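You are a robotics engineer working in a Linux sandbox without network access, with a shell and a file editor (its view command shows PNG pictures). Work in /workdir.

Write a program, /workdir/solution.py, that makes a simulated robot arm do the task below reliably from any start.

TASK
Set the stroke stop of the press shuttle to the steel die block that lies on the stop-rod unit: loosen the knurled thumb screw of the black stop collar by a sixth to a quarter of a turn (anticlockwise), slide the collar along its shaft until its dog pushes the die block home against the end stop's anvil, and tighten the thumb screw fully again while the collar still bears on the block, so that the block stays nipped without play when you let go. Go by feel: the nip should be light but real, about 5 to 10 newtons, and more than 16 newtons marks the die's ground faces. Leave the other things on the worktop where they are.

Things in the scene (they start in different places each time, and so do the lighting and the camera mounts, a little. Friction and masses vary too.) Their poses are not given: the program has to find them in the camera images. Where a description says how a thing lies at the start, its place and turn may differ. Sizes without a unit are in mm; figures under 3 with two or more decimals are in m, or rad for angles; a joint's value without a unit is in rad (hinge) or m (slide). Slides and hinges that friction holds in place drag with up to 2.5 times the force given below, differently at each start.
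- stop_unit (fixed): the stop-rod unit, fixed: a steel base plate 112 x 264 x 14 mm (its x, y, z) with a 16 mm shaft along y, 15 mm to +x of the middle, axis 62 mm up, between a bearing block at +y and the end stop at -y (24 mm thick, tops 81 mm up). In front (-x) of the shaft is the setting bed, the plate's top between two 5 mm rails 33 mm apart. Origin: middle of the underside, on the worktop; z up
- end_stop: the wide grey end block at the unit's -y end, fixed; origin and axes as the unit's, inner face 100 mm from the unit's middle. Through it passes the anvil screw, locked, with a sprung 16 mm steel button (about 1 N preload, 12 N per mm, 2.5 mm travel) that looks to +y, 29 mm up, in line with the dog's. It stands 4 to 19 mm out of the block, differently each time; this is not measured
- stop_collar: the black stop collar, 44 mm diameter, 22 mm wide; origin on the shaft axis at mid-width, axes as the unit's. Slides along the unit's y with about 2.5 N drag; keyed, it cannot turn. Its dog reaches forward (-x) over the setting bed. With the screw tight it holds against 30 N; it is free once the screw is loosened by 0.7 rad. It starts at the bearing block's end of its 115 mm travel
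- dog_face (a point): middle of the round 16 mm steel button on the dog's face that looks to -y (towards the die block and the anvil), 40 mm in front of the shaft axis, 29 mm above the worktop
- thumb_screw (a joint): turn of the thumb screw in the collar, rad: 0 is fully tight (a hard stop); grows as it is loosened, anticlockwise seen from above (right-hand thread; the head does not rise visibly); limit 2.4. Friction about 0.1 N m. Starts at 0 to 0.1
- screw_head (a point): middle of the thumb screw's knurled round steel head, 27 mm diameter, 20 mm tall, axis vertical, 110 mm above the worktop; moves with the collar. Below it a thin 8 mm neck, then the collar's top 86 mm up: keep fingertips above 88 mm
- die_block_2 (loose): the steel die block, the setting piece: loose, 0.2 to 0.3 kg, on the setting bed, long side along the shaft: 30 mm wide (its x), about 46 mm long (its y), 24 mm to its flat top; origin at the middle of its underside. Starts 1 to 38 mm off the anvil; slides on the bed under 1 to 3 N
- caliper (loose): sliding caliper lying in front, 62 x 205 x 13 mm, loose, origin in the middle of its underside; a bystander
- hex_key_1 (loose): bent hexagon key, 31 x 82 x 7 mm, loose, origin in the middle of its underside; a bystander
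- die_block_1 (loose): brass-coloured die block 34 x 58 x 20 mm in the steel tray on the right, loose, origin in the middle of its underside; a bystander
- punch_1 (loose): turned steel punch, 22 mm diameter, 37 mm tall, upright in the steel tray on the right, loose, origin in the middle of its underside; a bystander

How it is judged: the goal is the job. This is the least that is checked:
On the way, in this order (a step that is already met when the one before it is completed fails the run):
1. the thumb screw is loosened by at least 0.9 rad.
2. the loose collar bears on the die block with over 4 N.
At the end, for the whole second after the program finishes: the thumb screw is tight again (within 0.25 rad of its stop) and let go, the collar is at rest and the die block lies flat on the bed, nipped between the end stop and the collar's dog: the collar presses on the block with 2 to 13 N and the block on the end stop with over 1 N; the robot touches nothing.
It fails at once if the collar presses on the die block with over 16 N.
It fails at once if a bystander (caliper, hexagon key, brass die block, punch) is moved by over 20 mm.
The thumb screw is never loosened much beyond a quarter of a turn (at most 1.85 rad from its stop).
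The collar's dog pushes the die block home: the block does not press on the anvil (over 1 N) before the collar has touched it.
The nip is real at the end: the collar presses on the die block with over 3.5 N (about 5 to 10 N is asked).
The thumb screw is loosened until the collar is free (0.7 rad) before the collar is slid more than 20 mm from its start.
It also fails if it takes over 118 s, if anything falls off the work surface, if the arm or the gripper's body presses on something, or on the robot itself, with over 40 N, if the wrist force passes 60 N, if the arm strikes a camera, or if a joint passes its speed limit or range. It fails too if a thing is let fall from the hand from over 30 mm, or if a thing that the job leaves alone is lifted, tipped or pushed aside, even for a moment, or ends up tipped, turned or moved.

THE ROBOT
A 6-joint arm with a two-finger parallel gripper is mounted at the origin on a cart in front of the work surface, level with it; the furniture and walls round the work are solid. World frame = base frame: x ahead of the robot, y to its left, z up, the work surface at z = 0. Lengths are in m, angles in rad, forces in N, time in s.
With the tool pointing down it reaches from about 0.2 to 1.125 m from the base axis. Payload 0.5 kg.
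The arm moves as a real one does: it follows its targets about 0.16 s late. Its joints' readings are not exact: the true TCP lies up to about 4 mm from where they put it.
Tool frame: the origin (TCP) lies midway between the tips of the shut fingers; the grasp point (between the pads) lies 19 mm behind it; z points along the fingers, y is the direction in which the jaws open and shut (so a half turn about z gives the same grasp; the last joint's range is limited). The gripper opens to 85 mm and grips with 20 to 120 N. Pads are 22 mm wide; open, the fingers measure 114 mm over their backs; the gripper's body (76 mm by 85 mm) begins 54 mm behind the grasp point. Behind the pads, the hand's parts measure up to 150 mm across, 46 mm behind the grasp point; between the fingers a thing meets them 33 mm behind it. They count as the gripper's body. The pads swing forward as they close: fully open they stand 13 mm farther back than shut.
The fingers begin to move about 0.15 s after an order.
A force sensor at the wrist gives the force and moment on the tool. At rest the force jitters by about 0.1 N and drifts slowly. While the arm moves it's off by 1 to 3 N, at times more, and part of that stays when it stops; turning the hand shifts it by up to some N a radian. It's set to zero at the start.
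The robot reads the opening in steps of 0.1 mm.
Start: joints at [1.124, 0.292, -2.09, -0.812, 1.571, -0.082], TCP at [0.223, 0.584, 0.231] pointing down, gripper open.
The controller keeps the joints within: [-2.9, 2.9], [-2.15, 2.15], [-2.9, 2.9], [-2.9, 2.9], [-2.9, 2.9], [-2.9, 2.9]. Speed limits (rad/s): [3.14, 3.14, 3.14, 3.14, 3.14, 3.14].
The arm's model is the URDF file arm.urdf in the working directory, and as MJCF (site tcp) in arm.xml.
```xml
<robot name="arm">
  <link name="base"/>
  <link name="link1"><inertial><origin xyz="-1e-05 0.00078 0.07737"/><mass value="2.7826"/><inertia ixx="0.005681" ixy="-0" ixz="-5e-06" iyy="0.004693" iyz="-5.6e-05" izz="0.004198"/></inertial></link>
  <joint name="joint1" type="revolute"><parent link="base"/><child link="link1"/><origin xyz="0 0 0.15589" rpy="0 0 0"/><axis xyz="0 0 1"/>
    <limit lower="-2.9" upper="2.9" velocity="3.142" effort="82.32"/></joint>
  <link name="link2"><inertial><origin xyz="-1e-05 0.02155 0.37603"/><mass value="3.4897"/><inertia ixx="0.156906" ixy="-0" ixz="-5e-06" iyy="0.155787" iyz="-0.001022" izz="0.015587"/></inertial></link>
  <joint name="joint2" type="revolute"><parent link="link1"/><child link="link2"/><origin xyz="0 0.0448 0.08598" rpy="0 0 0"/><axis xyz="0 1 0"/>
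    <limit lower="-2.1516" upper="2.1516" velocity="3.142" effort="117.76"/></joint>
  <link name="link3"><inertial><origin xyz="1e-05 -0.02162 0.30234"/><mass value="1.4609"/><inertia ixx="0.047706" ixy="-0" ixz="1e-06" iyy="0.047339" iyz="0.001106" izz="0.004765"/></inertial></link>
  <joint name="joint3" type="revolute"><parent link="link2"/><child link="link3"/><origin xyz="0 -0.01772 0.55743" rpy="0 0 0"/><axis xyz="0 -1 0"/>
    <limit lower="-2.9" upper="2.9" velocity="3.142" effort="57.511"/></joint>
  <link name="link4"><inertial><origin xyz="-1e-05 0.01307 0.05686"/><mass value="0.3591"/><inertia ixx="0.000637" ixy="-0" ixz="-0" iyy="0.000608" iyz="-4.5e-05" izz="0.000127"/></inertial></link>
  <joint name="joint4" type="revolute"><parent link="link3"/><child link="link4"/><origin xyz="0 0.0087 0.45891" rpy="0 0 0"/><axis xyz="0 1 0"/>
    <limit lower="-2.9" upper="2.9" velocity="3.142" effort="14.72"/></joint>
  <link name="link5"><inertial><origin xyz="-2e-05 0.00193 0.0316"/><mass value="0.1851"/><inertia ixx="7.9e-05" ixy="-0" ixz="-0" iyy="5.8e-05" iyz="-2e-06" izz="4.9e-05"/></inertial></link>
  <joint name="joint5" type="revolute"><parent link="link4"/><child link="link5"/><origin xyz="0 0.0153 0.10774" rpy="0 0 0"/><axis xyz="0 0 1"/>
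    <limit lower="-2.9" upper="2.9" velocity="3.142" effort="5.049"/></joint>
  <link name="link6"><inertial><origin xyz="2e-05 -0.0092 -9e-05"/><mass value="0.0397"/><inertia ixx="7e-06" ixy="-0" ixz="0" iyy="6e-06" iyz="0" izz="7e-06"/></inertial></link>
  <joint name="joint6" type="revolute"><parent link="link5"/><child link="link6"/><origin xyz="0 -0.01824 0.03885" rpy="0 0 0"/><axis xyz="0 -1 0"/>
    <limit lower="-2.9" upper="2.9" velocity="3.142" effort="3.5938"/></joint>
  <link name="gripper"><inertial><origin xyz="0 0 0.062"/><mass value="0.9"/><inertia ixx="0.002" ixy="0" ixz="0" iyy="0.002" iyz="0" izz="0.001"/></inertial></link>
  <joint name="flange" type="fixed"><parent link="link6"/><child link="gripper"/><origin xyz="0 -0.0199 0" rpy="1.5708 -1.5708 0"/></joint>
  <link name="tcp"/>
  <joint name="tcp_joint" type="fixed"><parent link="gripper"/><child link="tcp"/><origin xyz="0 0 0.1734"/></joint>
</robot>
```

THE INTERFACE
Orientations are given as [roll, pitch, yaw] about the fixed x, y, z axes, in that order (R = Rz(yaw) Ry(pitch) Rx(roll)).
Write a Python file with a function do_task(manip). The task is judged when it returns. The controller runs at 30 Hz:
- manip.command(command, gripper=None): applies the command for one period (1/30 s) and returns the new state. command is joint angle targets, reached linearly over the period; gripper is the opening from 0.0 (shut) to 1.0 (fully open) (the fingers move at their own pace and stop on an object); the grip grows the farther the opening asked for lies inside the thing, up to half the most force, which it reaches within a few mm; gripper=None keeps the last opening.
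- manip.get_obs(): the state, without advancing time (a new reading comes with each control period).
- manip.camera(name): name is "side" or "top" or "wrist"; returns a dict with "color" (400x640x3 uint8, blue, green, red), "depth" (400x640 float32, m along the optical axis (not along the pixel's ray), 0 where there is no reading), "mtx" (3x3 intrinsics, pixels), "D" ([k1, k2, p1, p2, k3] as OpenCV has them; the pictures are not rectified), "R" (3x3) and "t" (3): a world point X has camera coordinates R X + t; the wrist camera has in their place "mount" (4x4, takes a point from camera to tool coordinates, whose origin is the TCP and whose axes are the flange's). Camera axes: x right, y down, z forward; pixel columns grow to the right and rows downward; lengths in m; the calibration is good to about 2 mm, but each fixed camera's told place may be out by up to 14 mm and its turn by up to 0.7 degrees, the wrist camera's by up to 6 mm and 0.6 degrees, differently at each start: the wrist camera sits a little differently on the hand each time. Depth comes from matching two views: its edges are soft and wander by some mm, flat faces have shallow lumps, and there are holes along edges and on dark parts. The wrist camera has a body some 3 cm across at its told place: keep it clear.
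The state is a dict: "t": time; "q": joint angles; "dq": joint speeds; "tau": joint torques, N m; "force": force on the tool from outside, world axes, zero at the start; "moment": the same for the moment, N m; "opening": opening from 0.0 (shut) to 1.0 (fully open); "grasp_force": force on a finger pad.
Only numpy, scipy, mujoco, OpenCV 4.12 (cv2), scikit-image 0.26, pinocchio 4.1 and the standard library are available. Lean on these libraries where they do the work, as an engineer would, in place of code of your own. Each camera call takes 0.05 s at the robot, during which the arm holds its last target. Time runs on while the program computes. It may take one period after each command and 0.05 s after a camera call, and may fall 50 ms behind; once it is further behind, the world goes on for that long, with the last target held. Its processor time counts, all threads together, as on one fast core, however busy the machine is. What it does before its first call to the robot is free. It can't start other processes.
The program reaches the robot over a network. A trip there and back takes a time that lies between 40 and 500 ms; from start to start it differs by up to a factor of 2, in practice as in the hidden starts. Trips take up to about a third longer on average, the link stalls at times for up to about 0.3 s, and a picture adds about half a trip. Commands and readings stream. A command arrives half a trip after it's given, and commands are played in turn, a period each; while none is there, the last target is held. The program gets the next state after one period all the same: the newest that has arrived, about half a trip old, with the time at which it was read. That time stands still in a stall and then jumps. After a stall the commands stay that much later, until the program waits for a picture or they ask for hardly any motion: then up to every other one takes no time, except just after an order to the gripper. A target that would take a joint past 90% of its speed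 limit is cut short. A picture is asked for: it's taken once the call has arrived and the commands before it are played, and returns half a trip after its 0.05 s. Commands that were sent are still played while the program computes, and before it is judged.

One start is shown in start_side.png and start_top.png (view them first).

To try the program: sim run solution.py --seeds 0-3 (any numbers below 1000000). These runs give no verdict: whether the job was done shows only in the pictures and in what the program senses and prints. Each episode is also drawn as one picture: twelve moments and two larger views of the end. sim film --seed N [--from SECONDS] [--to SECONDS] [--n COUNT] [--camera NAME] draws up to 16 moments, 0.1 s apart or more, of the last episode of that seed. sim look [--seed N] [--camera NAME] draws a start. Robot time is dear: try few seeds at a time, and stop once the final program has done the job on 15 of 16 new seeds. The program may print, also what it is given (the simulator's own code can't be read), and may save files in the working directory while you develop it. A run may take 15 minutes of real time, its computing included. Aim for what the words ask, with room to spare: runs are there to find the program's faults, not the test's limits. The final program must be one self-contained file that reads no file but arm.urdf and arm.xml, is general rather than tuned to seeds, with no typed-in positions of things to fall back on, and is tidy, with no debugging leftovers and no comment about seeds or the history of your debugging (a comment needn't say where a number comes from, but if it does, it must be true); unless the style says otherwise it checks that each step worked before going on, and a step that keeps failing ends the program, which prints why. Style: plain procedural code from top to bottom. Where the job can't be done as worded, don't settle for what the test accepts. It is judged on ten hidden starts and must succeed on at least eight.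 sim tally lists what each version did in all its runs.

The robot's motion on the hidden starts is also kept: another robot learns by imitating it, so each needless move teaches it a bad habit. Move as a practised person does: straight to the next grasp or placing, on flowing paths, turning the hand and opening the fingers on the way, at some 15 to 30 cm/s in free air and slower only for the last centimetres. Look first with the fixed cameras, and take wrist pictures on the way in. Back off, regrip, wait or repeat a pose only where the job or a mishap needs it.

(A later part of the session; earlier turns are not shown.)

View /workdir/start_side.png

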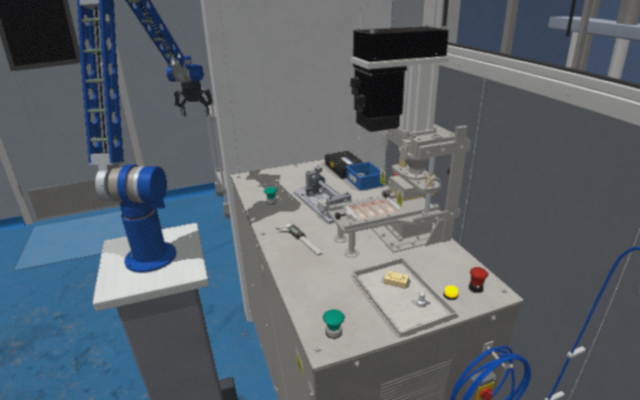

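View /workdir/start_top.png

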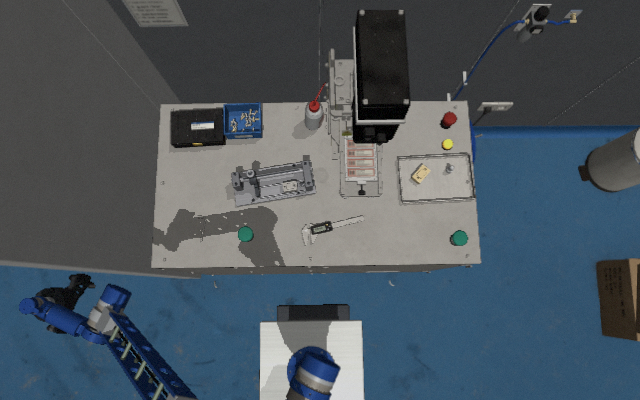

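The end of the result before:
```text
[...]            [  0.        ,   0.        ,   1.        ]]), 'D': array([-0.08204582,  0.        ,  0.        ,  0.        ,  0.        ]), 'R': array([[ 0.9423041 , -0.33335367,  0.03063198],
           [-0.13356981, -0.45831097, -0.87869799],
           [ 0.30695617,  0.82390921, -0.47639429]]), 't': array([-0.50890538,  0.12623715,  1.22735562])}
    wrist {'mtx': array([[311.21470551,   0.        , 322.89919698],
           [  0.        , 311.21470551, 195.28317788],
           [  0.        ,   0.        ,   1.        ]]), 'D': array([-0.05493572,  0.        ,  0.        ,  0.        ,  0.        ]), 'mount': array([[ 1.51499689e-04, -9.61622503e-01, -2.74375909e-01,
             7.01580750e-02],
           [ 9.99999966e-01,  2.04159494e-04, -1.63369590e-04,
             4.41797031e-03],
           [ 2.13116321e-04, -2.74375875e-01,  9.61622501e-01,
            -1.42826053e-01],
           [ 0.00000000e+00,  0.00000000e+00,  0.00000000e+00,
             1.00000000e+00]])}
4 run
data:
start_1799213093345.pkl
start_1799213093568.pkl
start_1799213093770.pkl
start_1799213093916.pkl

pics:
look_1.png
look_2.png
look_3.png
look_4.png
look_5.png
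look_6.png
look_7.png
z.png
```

```bash
cd /workdir; cat > v1.py <<'E'
import cv2,pickle,glob,numpy as np
ims=[cv2.imread(f'pics/look_{i}.png') for i in range(1,7)]
print(ims[0].shape)
cv2.imwrite('pics/z.png',np.vstack([np.hstack([cv2.resize(a[40:290,130:500],None,fx=1.7,fy=1.7) for a in ims[i:i+3]]) for i in (0,3)]))
def cloud(c):
    u,v=np.meshgrid(np.arange(640.),np.arange(400.))
    n=cv2.undistortPoints(np.stack([u,v],-1).reshape(-1,1,2),c['mtx'],c['D']).reshape(400,640,2)
    P=np.concatenate([n,np.ones((400,640,1))],-1)*c['depth'][...,None]
    return (P-c['t'])@c['R']
o=[]
for f in sorted(glob.glob('data/start*')):
    d=pickle.load(open(f,'rb'));c=d['top'];P=cloud(c)
    z=cv2.applyColorMap(np.clip((P[...,2]+.02)/.15*255,0,255).astype('u1'),cv2.COLORMAP_TURBO);z[c['depth']==0]=0
    o.append(np.hstack([cv2.resize(a[110:250,170:380],None,fx=3,fy=3,interpolation=0) for a in (c['color'],z)]))
cv2.imwrite('pics/z2.png',np.vstack(o))
E
python3 v1.py
```

View /workdir/pics/z.png

View /workdir/pics/z2.png

```text
(400, 640, 3)
```

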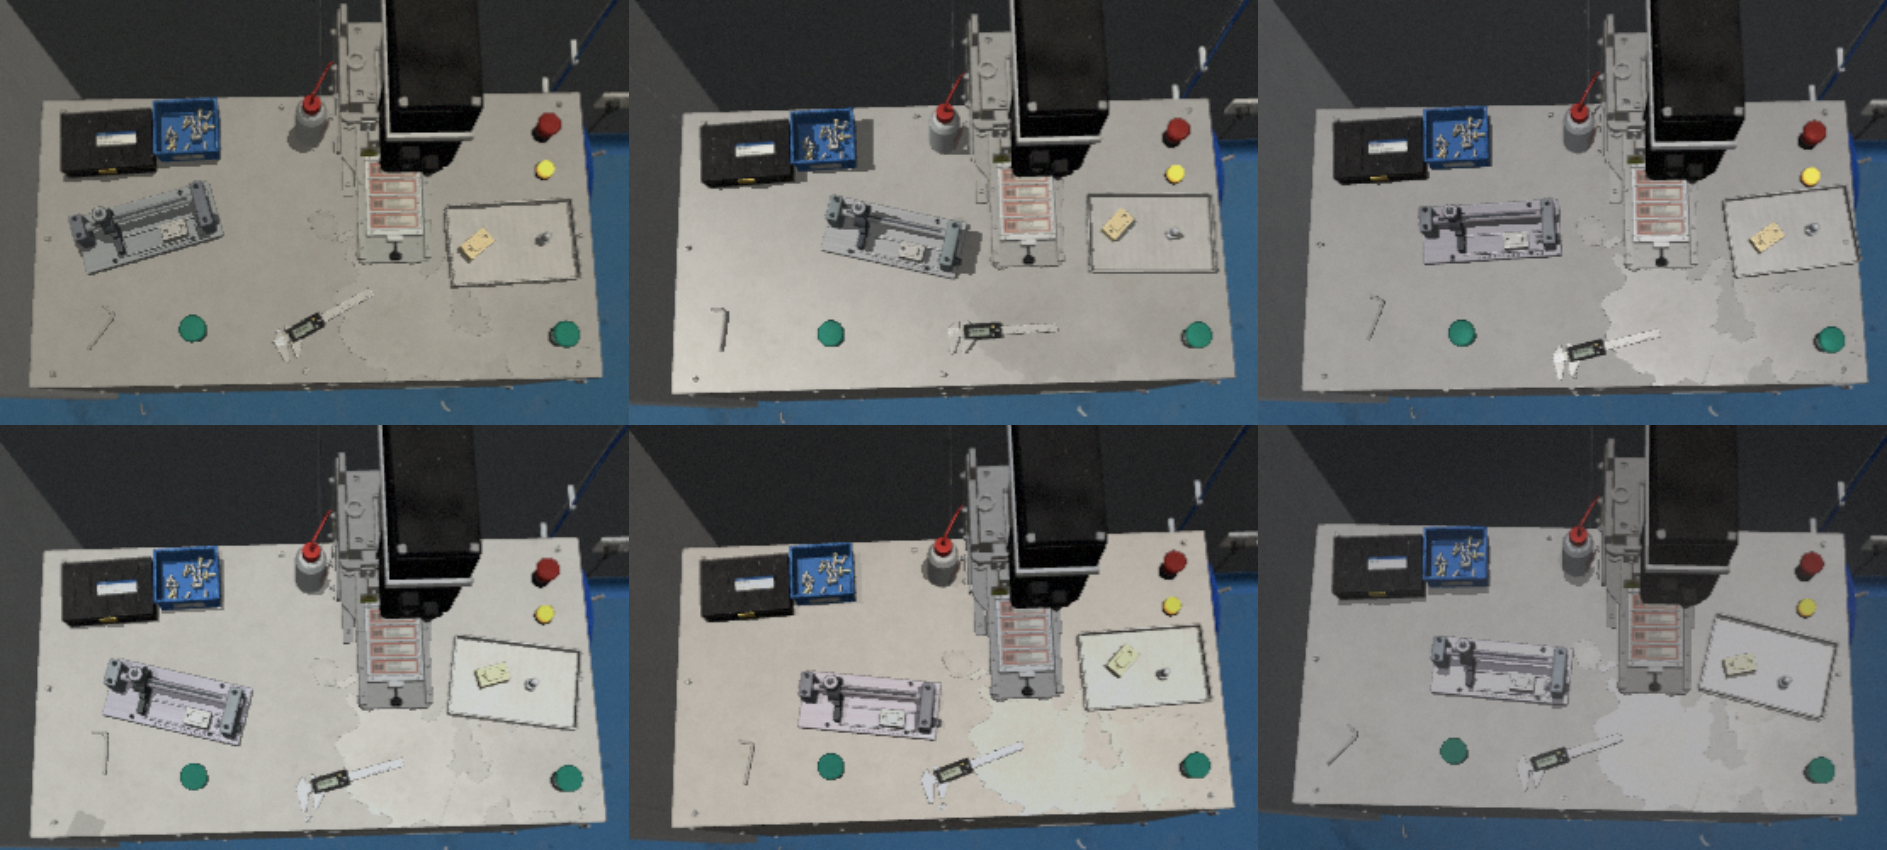

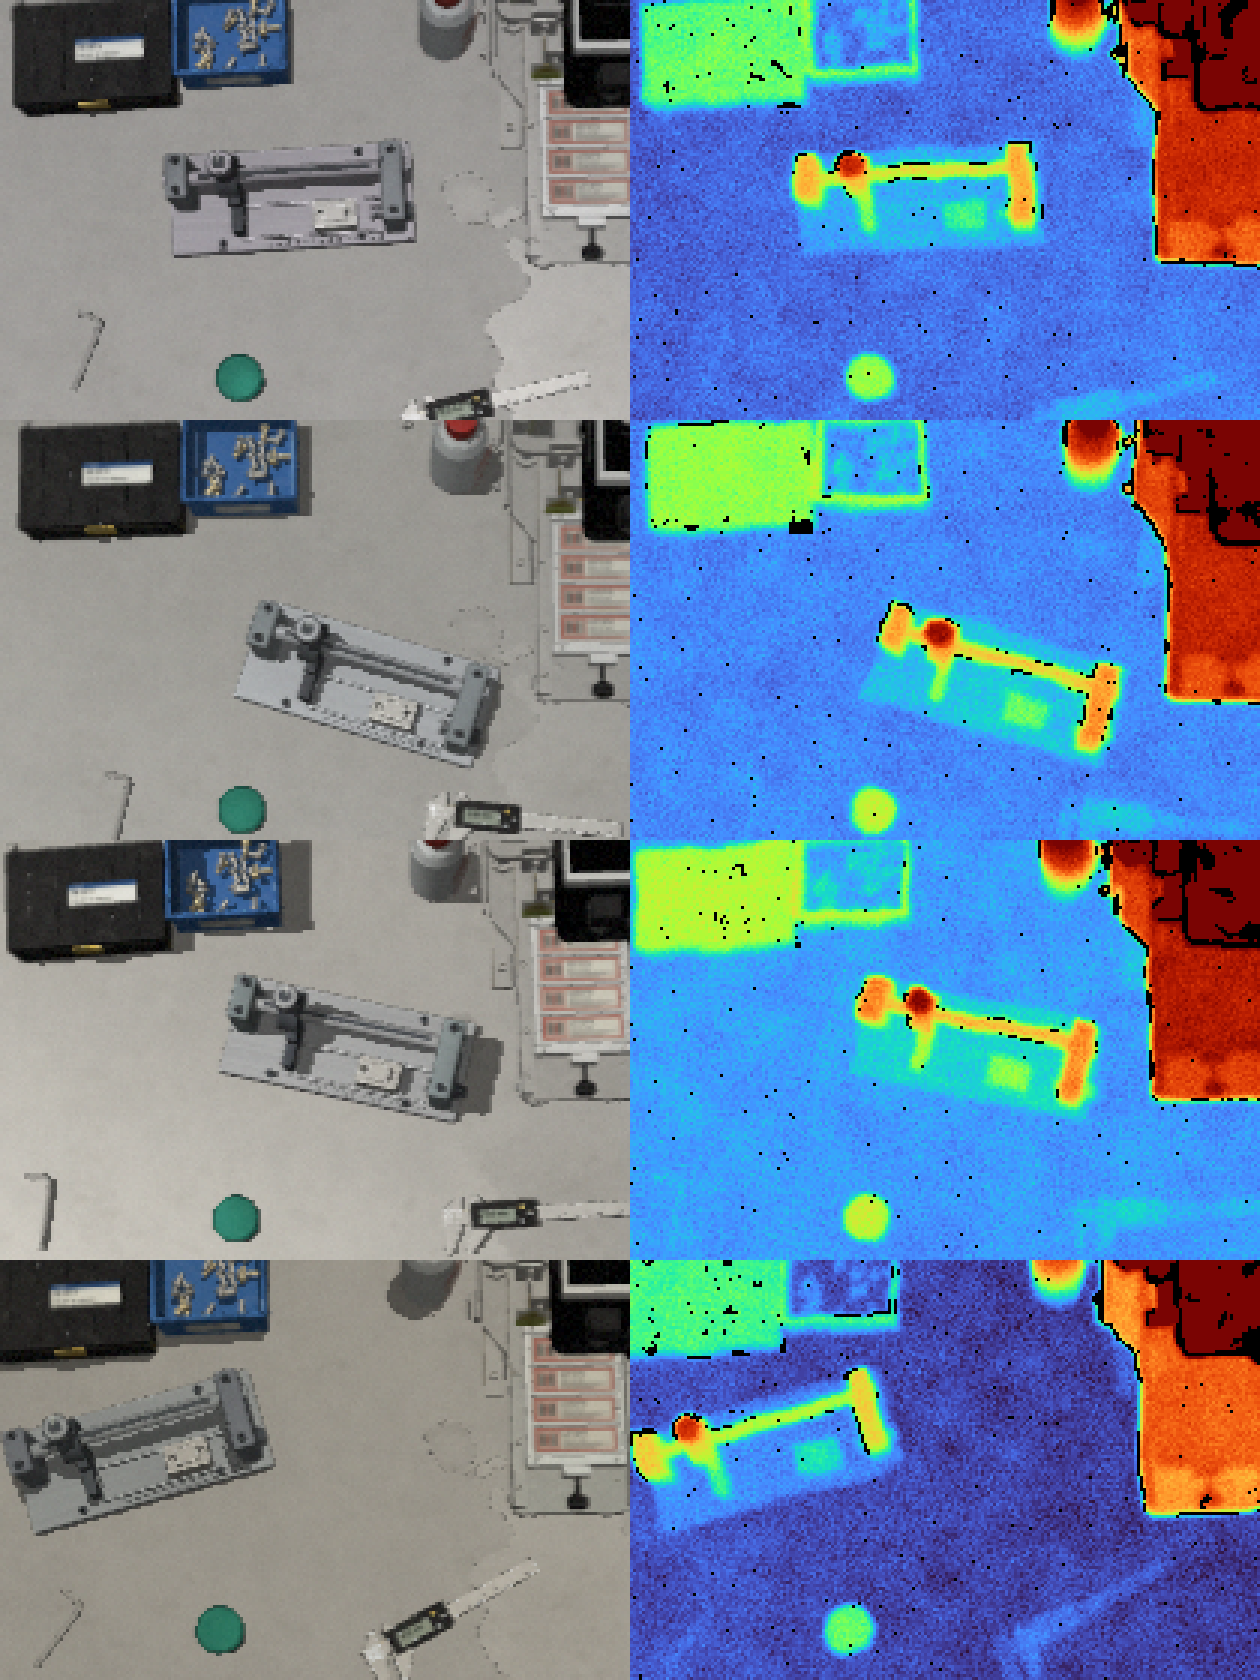

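```bash
cd /workdir; cat > v2.py <<'E'
import cv2,pickle,glob,numpy as np,mujoco
def cloud(c):
    u,v=np.meshgrid(np.arange(640.),np.arange(400.))
    n=cv2.undistortPoints(np.stack([u,v],-1).reshape(-1,1,2),c['mtx'],c['D']).reshape(400,640,2)
    P=np.concatenate([n,np.ones((400,640,1))],-1)*c['depth'][...,None]
    return ((P-c['t'])@c['R'])[c['depth']>0]
fs=sorted(glob.glob('data/start*'))
d=pickle.load(open(fs[0],'rb'))
P=np.vstack([cloud(d['top']),cloud(d['side'])]);P=P[(P[:,2]>-.05)&(P[:,2]<.8)]
P=P[np.argsort(P[:,2])]
im=np.zeros((700,900),'u1');r=((1.2-P[:,0])*500).astype(int);c=((1.0-P[:,1])*500).astype(int);k=(r>=0)&(r<700)&(c>=0)&(c<900)
im[r[k],c[k]]=30+np.clip(P[k,2]*400,0,225)
im=cv2.applyColorMap(cv2.dilate(im,np.ones((2,2))),cv2.COLORMAP_TURBO)
im[::50]=128;im[:,::50]=128
cv2.circle(im,(int((1-.584)*500),int((1.2-.223)*500)),5,(255,255,255),-1)
cv2.imwrite('pics/z.png',im)
o=[]
for f in fs:
    w=pickle.load(open(f,'rb'))['wrist']
    z=cv2.applyColorMap(np.clip(w['depth']/.3*255,0,255).astype('u1'),cv2.COLORMAP_TURBO)
    o.append(np.hstack([w['color'],z]))
cv2.imwrite('pics/z2.png',np.vstack(o))
m=mujoco.MjModel.from_xml_path('arm.xml');D=mujoco.MjData(m);D.qpos[:]=d['o']['q'];mujoco.mj_forward(m,D);print(D.site_xpos,D.site_xmat.reshape(3,3))
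E
python3 v2.py
```

View /workdir/pics/z.png

View /workdir/pics/z2.png

```text
[[0.22261365 0.58318516 0.23018355]] [[ 3.56749383e-01  9.34199461e-01 -1.11557205e-03]
 [ 9.34196833e-01 -3.56751042e-01 -2.22949973e-03]
 [-2.48077893e-03 -2.46791226e-04 -9.99996892e-01]]
```

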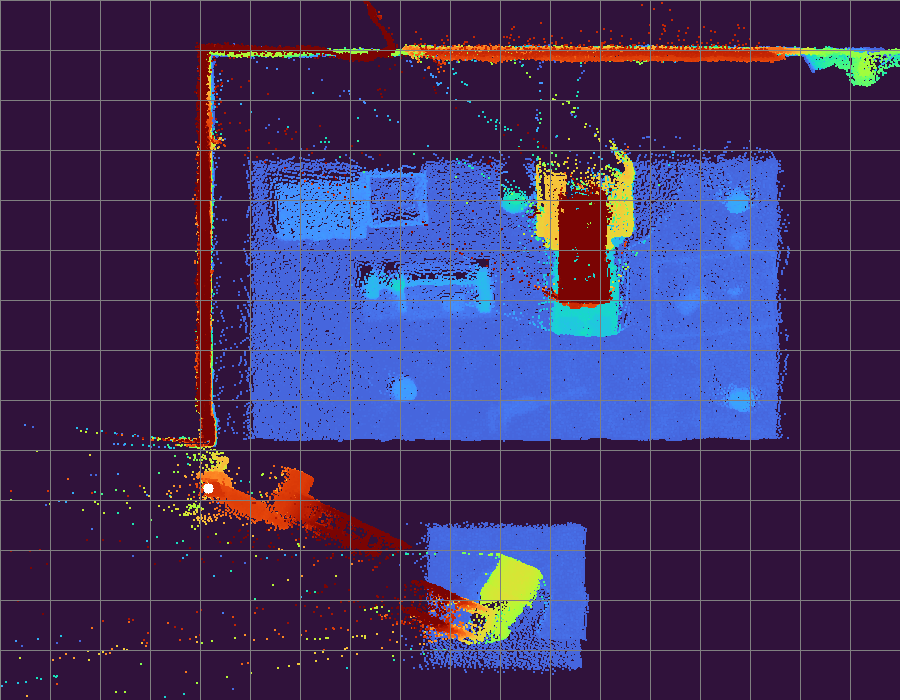

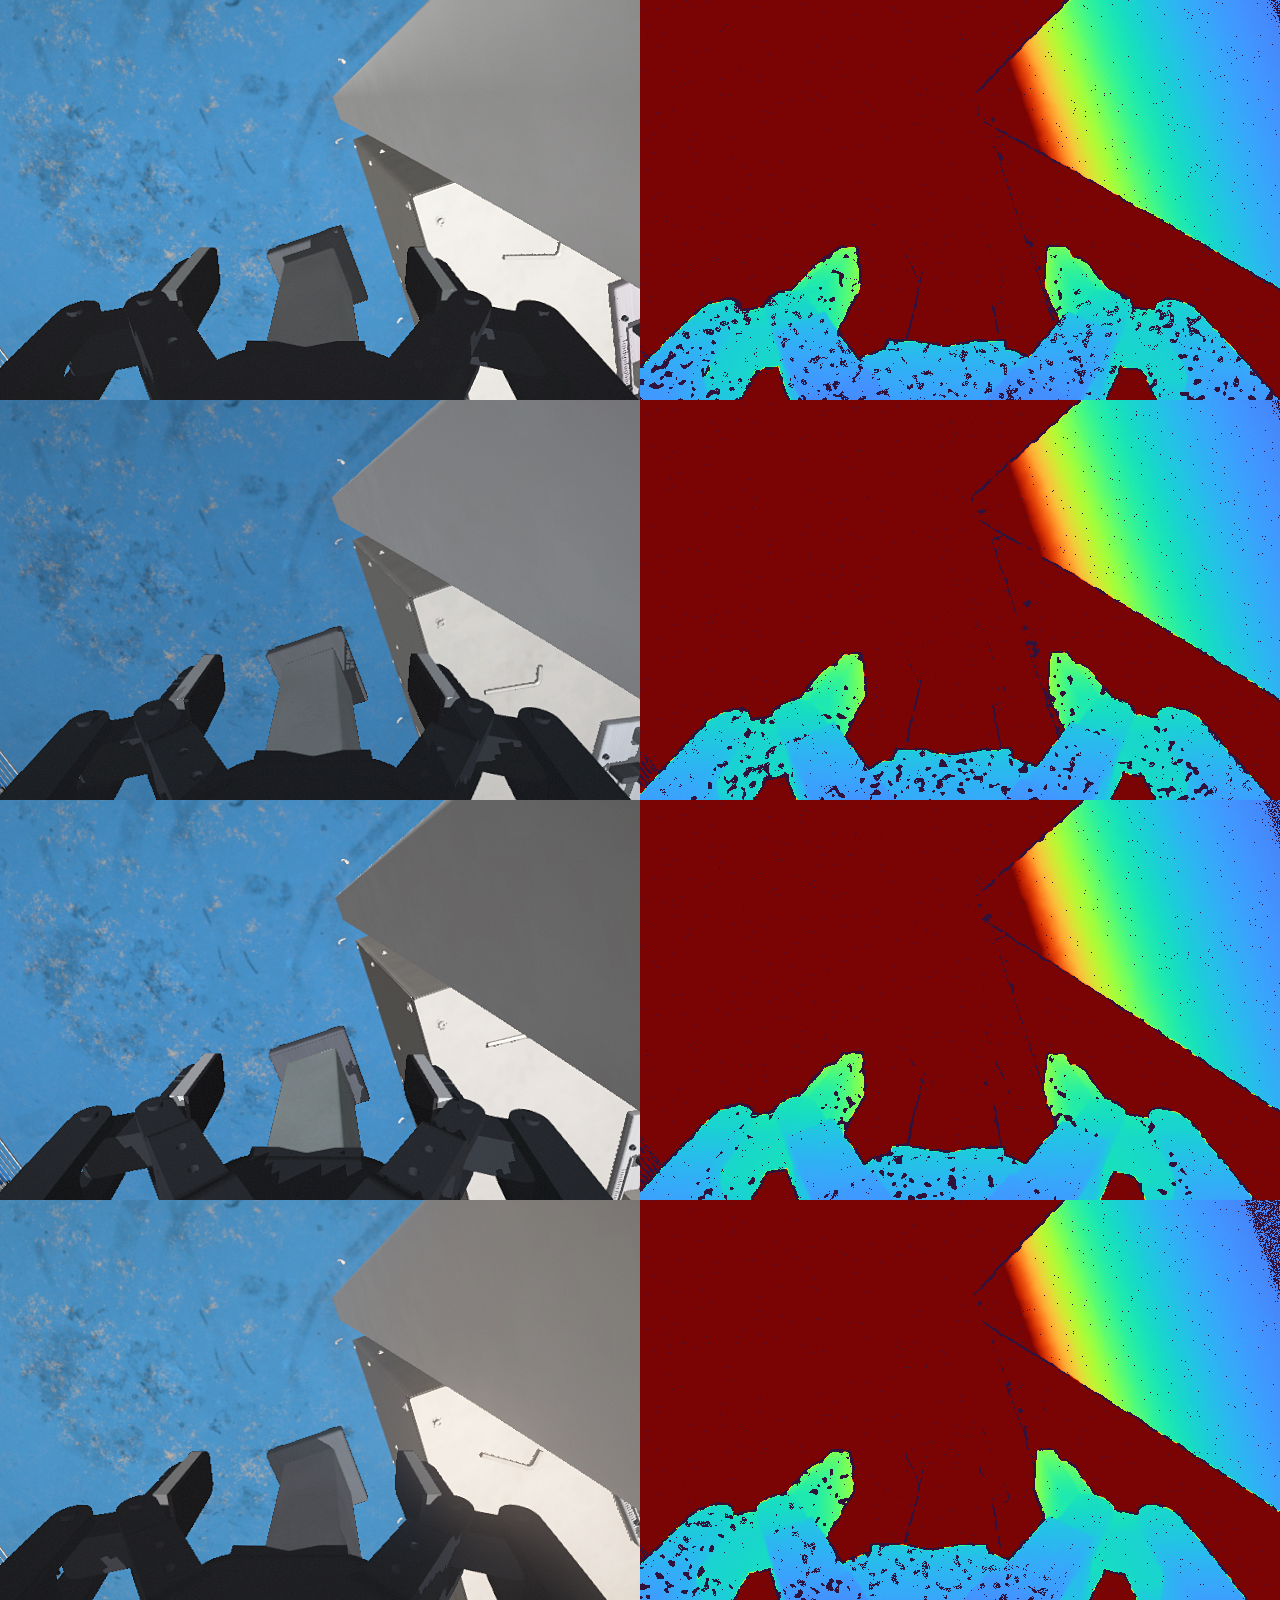

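```bash
cd /workdir; cat > lib.py <<'E'
import cv2, numpy as np, mujoco, time
from scipy.spatial.transform import Rotation
DT=1/30
MODEL=mujoco.MjModel.from_xml_path('arm.xml');DATA=mujoco.MjData(MODEL)
def fk(q):
    DATA.qpos[:]=q;mujoco.mj_kinematics(MODEL,DATA)
    return DATA.site_xpos[0].copy(),DATA.site_xmat[0].reshape(3,3).copy()
def down(yaw):
    c,s=np.cos(yaw),np.sin(yaw);return np.array([[c,s,0],[s,-c,0],[0,0,-1.]])
def ik(pose,q):
    q=np.array(q,float);J=np.zeros((6,6))
    for _ in range(20):
        p,R=fk(q);e=np.r_[pose[:3]-p,cv2.Rodrigues(down(pose[3])@R.T)[0].ravel()]
        if abs(e).max()<1e-7:break
        mujoco.mj_comPos(MODEL,DATA);mujoco.mj_jacSite(MODEL,DATA,J[:3],J[3:],0);q+=np.linalg.solve(J,e)
    return q
def campts(c):
    u,v=np.meshgrid(np.arange(640.),np.arange(400.))
    n=cv2.undistortPoints(np.stack([u,v],-1).reshape(-1,1,2),c['mtx'],c['D']).reshape(400,640,2)
    return np.concatenate([n,np.ones((400,640,1))],-1)*c['depth'][...,None]
BOX=[(-.056,.056,-.132,.132,.014),(.007,.023,-.1,.1,.070),(-.045,.04,-.124,-.1,.081),(-.01,.04,.1,.124,.081),(.002,.028,.05,.076,.12)]
def coarse(c):
    P=((campts(c)-c['t'])@c['R'])[c['depth']>0]
    P=P[(abs(P[:,2]-.1)<.2)&(np.hypot(P[:,0],P[:,1])>.3)&(np.hypot(P[:,0],P[:,1])<1.1)]
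    Q=P[abs(P[:,2])<.035][::7]
    k=abs(Q[:,2]-np.median(Q[:,2]))<.012
    for tol in(.008,.005,.004):
        A=np.c_[Q[:,:2],np.ones(len(Q))];w=np.linalg.lstsq(A[k],Q[k,2],rcond=None)[0];k=abs(A@w-Q[:,2])<tol
    P[:,2]-=P[:,:2]@w[:2]+w[2]
    g=.005;lo=np.array([.2,-.7]);H=np.zeros((180,280),'f4');ij=np.round((P[:,:2]-lo)/g).astype(int);k=((ij>=0)&(ij<H.shape)).all(1)
    np.maximum.at(H,tuple(ij[k].T),P[k,2]);H=cv2.GaussianBlur(H,(0,0),1)
    X,Y=np.meshgrid(*[np.arange(-30,31)*g]*2,indexing='ij');best=(9,)
    for a in np.arange(-np.pi,np.pi,.05):
        x=np.cos(a)*X+np.sin(a)*Y;y=-np.sin(a)*X+np.cos(a)*Y;T=np.zeros(X.shape,'f4')
        for x0,x1,y0,y1,h in BOX:T[(x>x0)&(x<x1)&(y>y0)&(y<y1)]=h
        M=((abs(x)<.07)&(abs(y)<.145)).astype('f4')
        r=cv2.matchTemplate(H,cv2.GaussianBlur(T,(0,0),1),cv2.TM_SQDIFF,mask=M)/M.sum();i=np.unravel_index(r.argmin(),r.shape)
        if r[i]<best[0]:best=(r[i],lo+(np.array(i)+30)*g,a)
    return best[0]**.5,best[1],best[2]
E
cat > exp1.py <<'E'
exec(open('lib.py').read())
import pickle
def do_task(manip):
    log=[];pics=[]
    top=manip.camera('top');o=manip.get_obs();r,c,a=coarse(top);print(r,c,a)
    S={'q':o['q'].copy()};p,R=fk(o['q']);S['pose']=np.r_[p,np.arctan2(R[1,0],R[0,0])]
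    def send(pose,g=None):
        S['q']=ik(pose,S['q']);S['pose']=pose;o=manip.command(S['q'],g);log.append((pose,S['q'],o));return o
    def move(goal,T,via=None,g=None):
        p0=S['pose'];via=(p0+goal)/2 if via is None else via;n=int(T*30)
        for i in range(1,n+1):
            u=i/n;s=u**3*(10-15*u+6*u*u);send((1-s)**2*p0+2*s*(1-s)*via+s*s*goal,g)
    def pic():
        for _ in range(12):send(S['pose'])
        w=manip.camera('wrist');pics.append((w,manip.get_obs()))
    U=lambda x,y,z,yaw:np.r_[c+np.array([[np.cos(a),-np.sin(a)],[np.sin(a),np.cos(a)]])@[x,y],z,a+yaw]
    h=U(-.03,.03,.19,0)
    move(h,3,np.r_[S['pose'][0],h[1],.23,S['pose'][3]]);pic()
    move(U(.015,.063,.16,0),1);pic()
    move(U(.015,.063,.16,1.2),1.2);pic()
    move(U(.015,.063,.16,-1.2),2);pic()
    move(U(.015,.063,.135,0),1.2,g=.55);pic()
    pickle.dump(dict(log=log,pics=pics,top=top,unit=(c,a)),open('data/e1_%d.pkl'%int(time.time()*1000),'wb'))
E
python3 -c "
from lib import *
import pickle,glob
for f in sorted(glob.glob('data/start*')):
    t=time.process_time();print(coarse(pickle.load(open(f,'rb'))['top']),time.process_time()-t)"
```

```text
(np.float32(0.009780442), array([0.62 , 0.145]), np.float64(0.058407346410195515)) 0.49281376
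(np.float32(0.009742338), array([0.565, 0.075]), np.float64(-0.29159265358980324)) 0.3379740900000001
(np.float32(0.010302633), array([0.62, 0.09]), np.float64(-0.24159265358980342)) 0.33309217999999996
(np.float32(0.008785446), array([0.61, 0.31]), np.float64(0.3084073464101946)) 0.33919661999999984
```

```bash
cd /workdir; sim run exp1.py --seeds 1-2; cat > v3.py <<'E'
from lib import *
import pickle,glob
for n,f in enumerate(sorted(glob.glob('data/e1*'))):
    d=pickle.load(open(f,'rb'));o=[]
    for w,ob in d['pics']:
        p,R=fk(ob['q']);P=(campts(w)@w['mount'][:3,:3].T+w['mount'][:3,3])@R.T+p
        z=cv2.applyColorMap(np.clip((P[...,2]+.01)/.17*255,0,255).astype('u1'),cv2.COLORMAP_TURBO);z[w['depth']==0]=0
        o.append(np.hstack([w['color'],z]))
    cv2.imwrite(f'pics/z{n}.png',np.vstack(o))
E
python3 v3.py; python3 -c "import matplotlib"
```

View /workdir/pics/z0.png

```text
seed 1: ran (17.26 s, 0.43 s of it while the program computed)
  peaks (forces smoothed over 0.04 s; joint_speed as a share of its limit): {'wrist_N': 0.7, 'joint_speed': 0.67}
  printed:
    0.008785446 [0.61 0.31] 0.3084073464101946
seed 2: ran (16.42 s, 0.42 s of it while the program computed)
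  peaks (forces smoothed over 0.04 s; joint_speed as a share of its limit): {'wrist_N': 0.91, 'joint_speed': 0.71}
  printed:
    0.010302633 [0.62 0.09] -0.24159265358980342
seed 1 drawn, picture: /workdir/pics/film_6_1.png
seed 2 drawn, picture: /workdir/pics/film_6_2.png
2 run
Traceback (most recent call last):
  File "<string>", line 1, in <module>
    import matplotlib
ModuleNotFoundError: No module named 'matplotlib'
```

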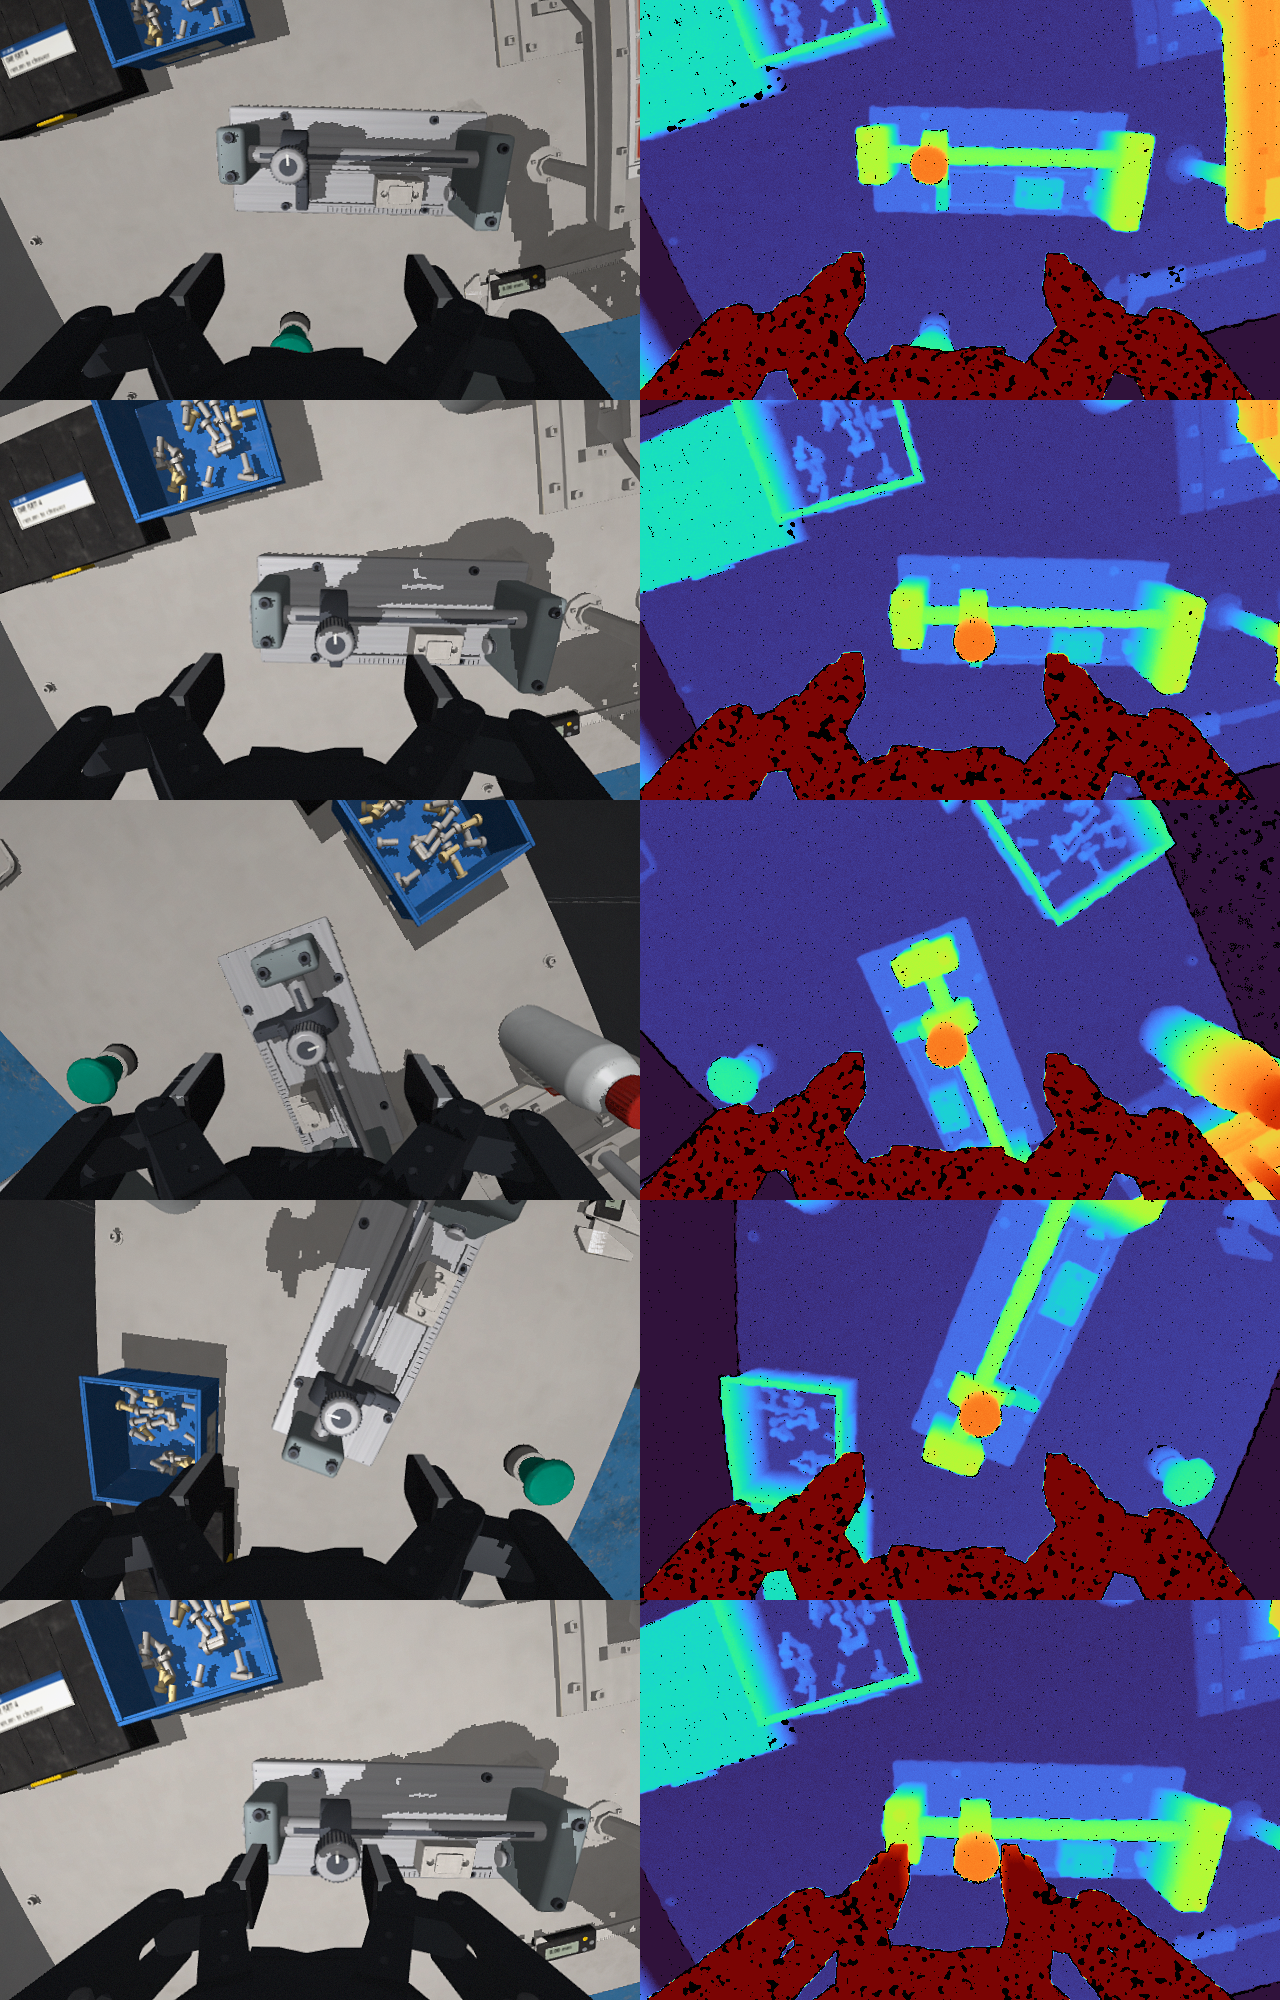

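```bash
cd /workdir; cat > v4.py <<'E'
from lib import *
import pickle,glob
o=[];o2=[]
for n,f in enumerate(sorted(glob.glob('data/e1*'))):
    d=pickle.load(open(f,'rb'));c,a=d['unit'];row=[]
    for k,(w,ob) in enumerate(d['pics']):
        p,R=fk(ob['q']);T=(campts(w)@w['mount'][:3,:3].T+w['mount'][:3,3]);P=T@R.T+p
        ok=w['depth']>0
        U=(P-np.r_[c,0])@Rotation.from_euler('z',a).as_matrix()
        Q=U[ok&(abs(U[...,2])<.012)&(abs(U[...,0])<.2)&(abs(U[...,1])<.2)];m=np.ones(len(Q),bool)
        for tol in(.005,.003,.002):
            A=np.c_[Q[:,:2],np.ones(len(Q))];pl=np.linalg.lstsq(A[m],Q[m,2],rcond=None)[0];m=abs(A@pl-Q[:,2])<tol
        h=U[ok&(np.hypot(U[...,0]-.015,U[...,1]-.063)<.03)&(U[...,2]>.105)&(U[...,2]<.13)]
        zt=np.median(h[:,2]);h=h[h[:,2]>zt-.002]
        print(n,k,'plane',pl.round(4),'head',(h.mean(0)*1e3).round(1),(np.ptp(h,axis=0)*1e3).round(1))
        if k in(0,1):
            V=U[ok&(U[...,2]<.13)];V=V[np.argsort(V[:,2])];im=np.zeros((480,900),'u1');r=((.08-V[:,0])*3000).astype(int);cc=((.15-V[:,1])*3000).astype(int);kk=(r>=0)&(r<480)&(cc>=0)&(cc<900)
            im[r[kk],cc[kk]]=20+np.clip(V[kk,2]*1800,0,235);im=cv2.applyColorMap(cv2.dilate(im,np.ones((3,3))),cv2.COLORMAP_TURBO);im[::30]//=2;im[:,::30]//=2;row.append(im)
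        if k in (0,4):
            V=T[ok&(T[...,2]<.003)&(T[...,2]>-.12)];ims=[]
            for (i,j,l) in((2,1,0),(2,0,1)):
                im=np.zeros((480,700),'u1');r=((.01-V[:,i])*5000).astype(int);cc=((.07+V[:,j])*5000).astype(int);kk=(r>=0)&(r<480)&(cc>=0)&(cc<700)
                im[r[kk],cc[kk]]=np.clip(128+V[kk,l]*3000,20,255);im=cv2.applyColorMap(cv2.dilate(im,np.ones((2,2))),cv2.COLORMAP_TURBO);im[::50]=100;im[:,::50]=100;ims.append(im)
            o2.append(np.hstack(ims))
    o.append(np.hstack(row))
cv2.imwrite('pics/z.png',np.vstack(o));cv2.imwrite('pics/z2.png',np.vstack(o2))
E
python3 v4.py
```

View /workdir/pics/z.png

View /workdir/pics/z2.png

```text
0 0 plane [-0.0037 -0.0017 -0.0016] head [  0.7  50.2 118.2] [23.8 24.   4.3]
0 1 plane [-0.0025 -0.0003 -0.0012] head [  0.9  51.4 118.5] [23.6 24.8  4.5]
0 2 plane [ 0.0021  0.002  -0.0015] head [  2.5  49.2 118.4] [24.7 25.3  4.3]
0 3 plane [-0.0075  0.0021 -0.0014] head [  2.2  53.8 118.5] [25.1 25.2  4.2]
0 4 plane [-0.0052 -0.0015 -0.0026] head [  0.5  51.5 117.3] [28.6 59.5 15. ]
1 0 plane [-0.0052  0.0052  0.0009] head [ 16.8  43.7 120.7] [24.5 22.   4.4]
1 1 plane [-0.0048  0.004   0.001 ] head [ 17.7  44.8 120.6] [25.2 23.6  4.8]
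1 2 plane [-0.0063  0.0001  0.0012] head [ 13.1  42.4 120.7] [24.4 19.3  4.5]
1 3 plane [-0.0015  0.0074  0.0007] head [ 22.   43.2 120.6] [23.7 21.4  4.5]
1 4 plane [-0.0088  0.0032 -0.0016] head [ 17.3  45.2 118.1] [27.7 22.9 13.7]
```

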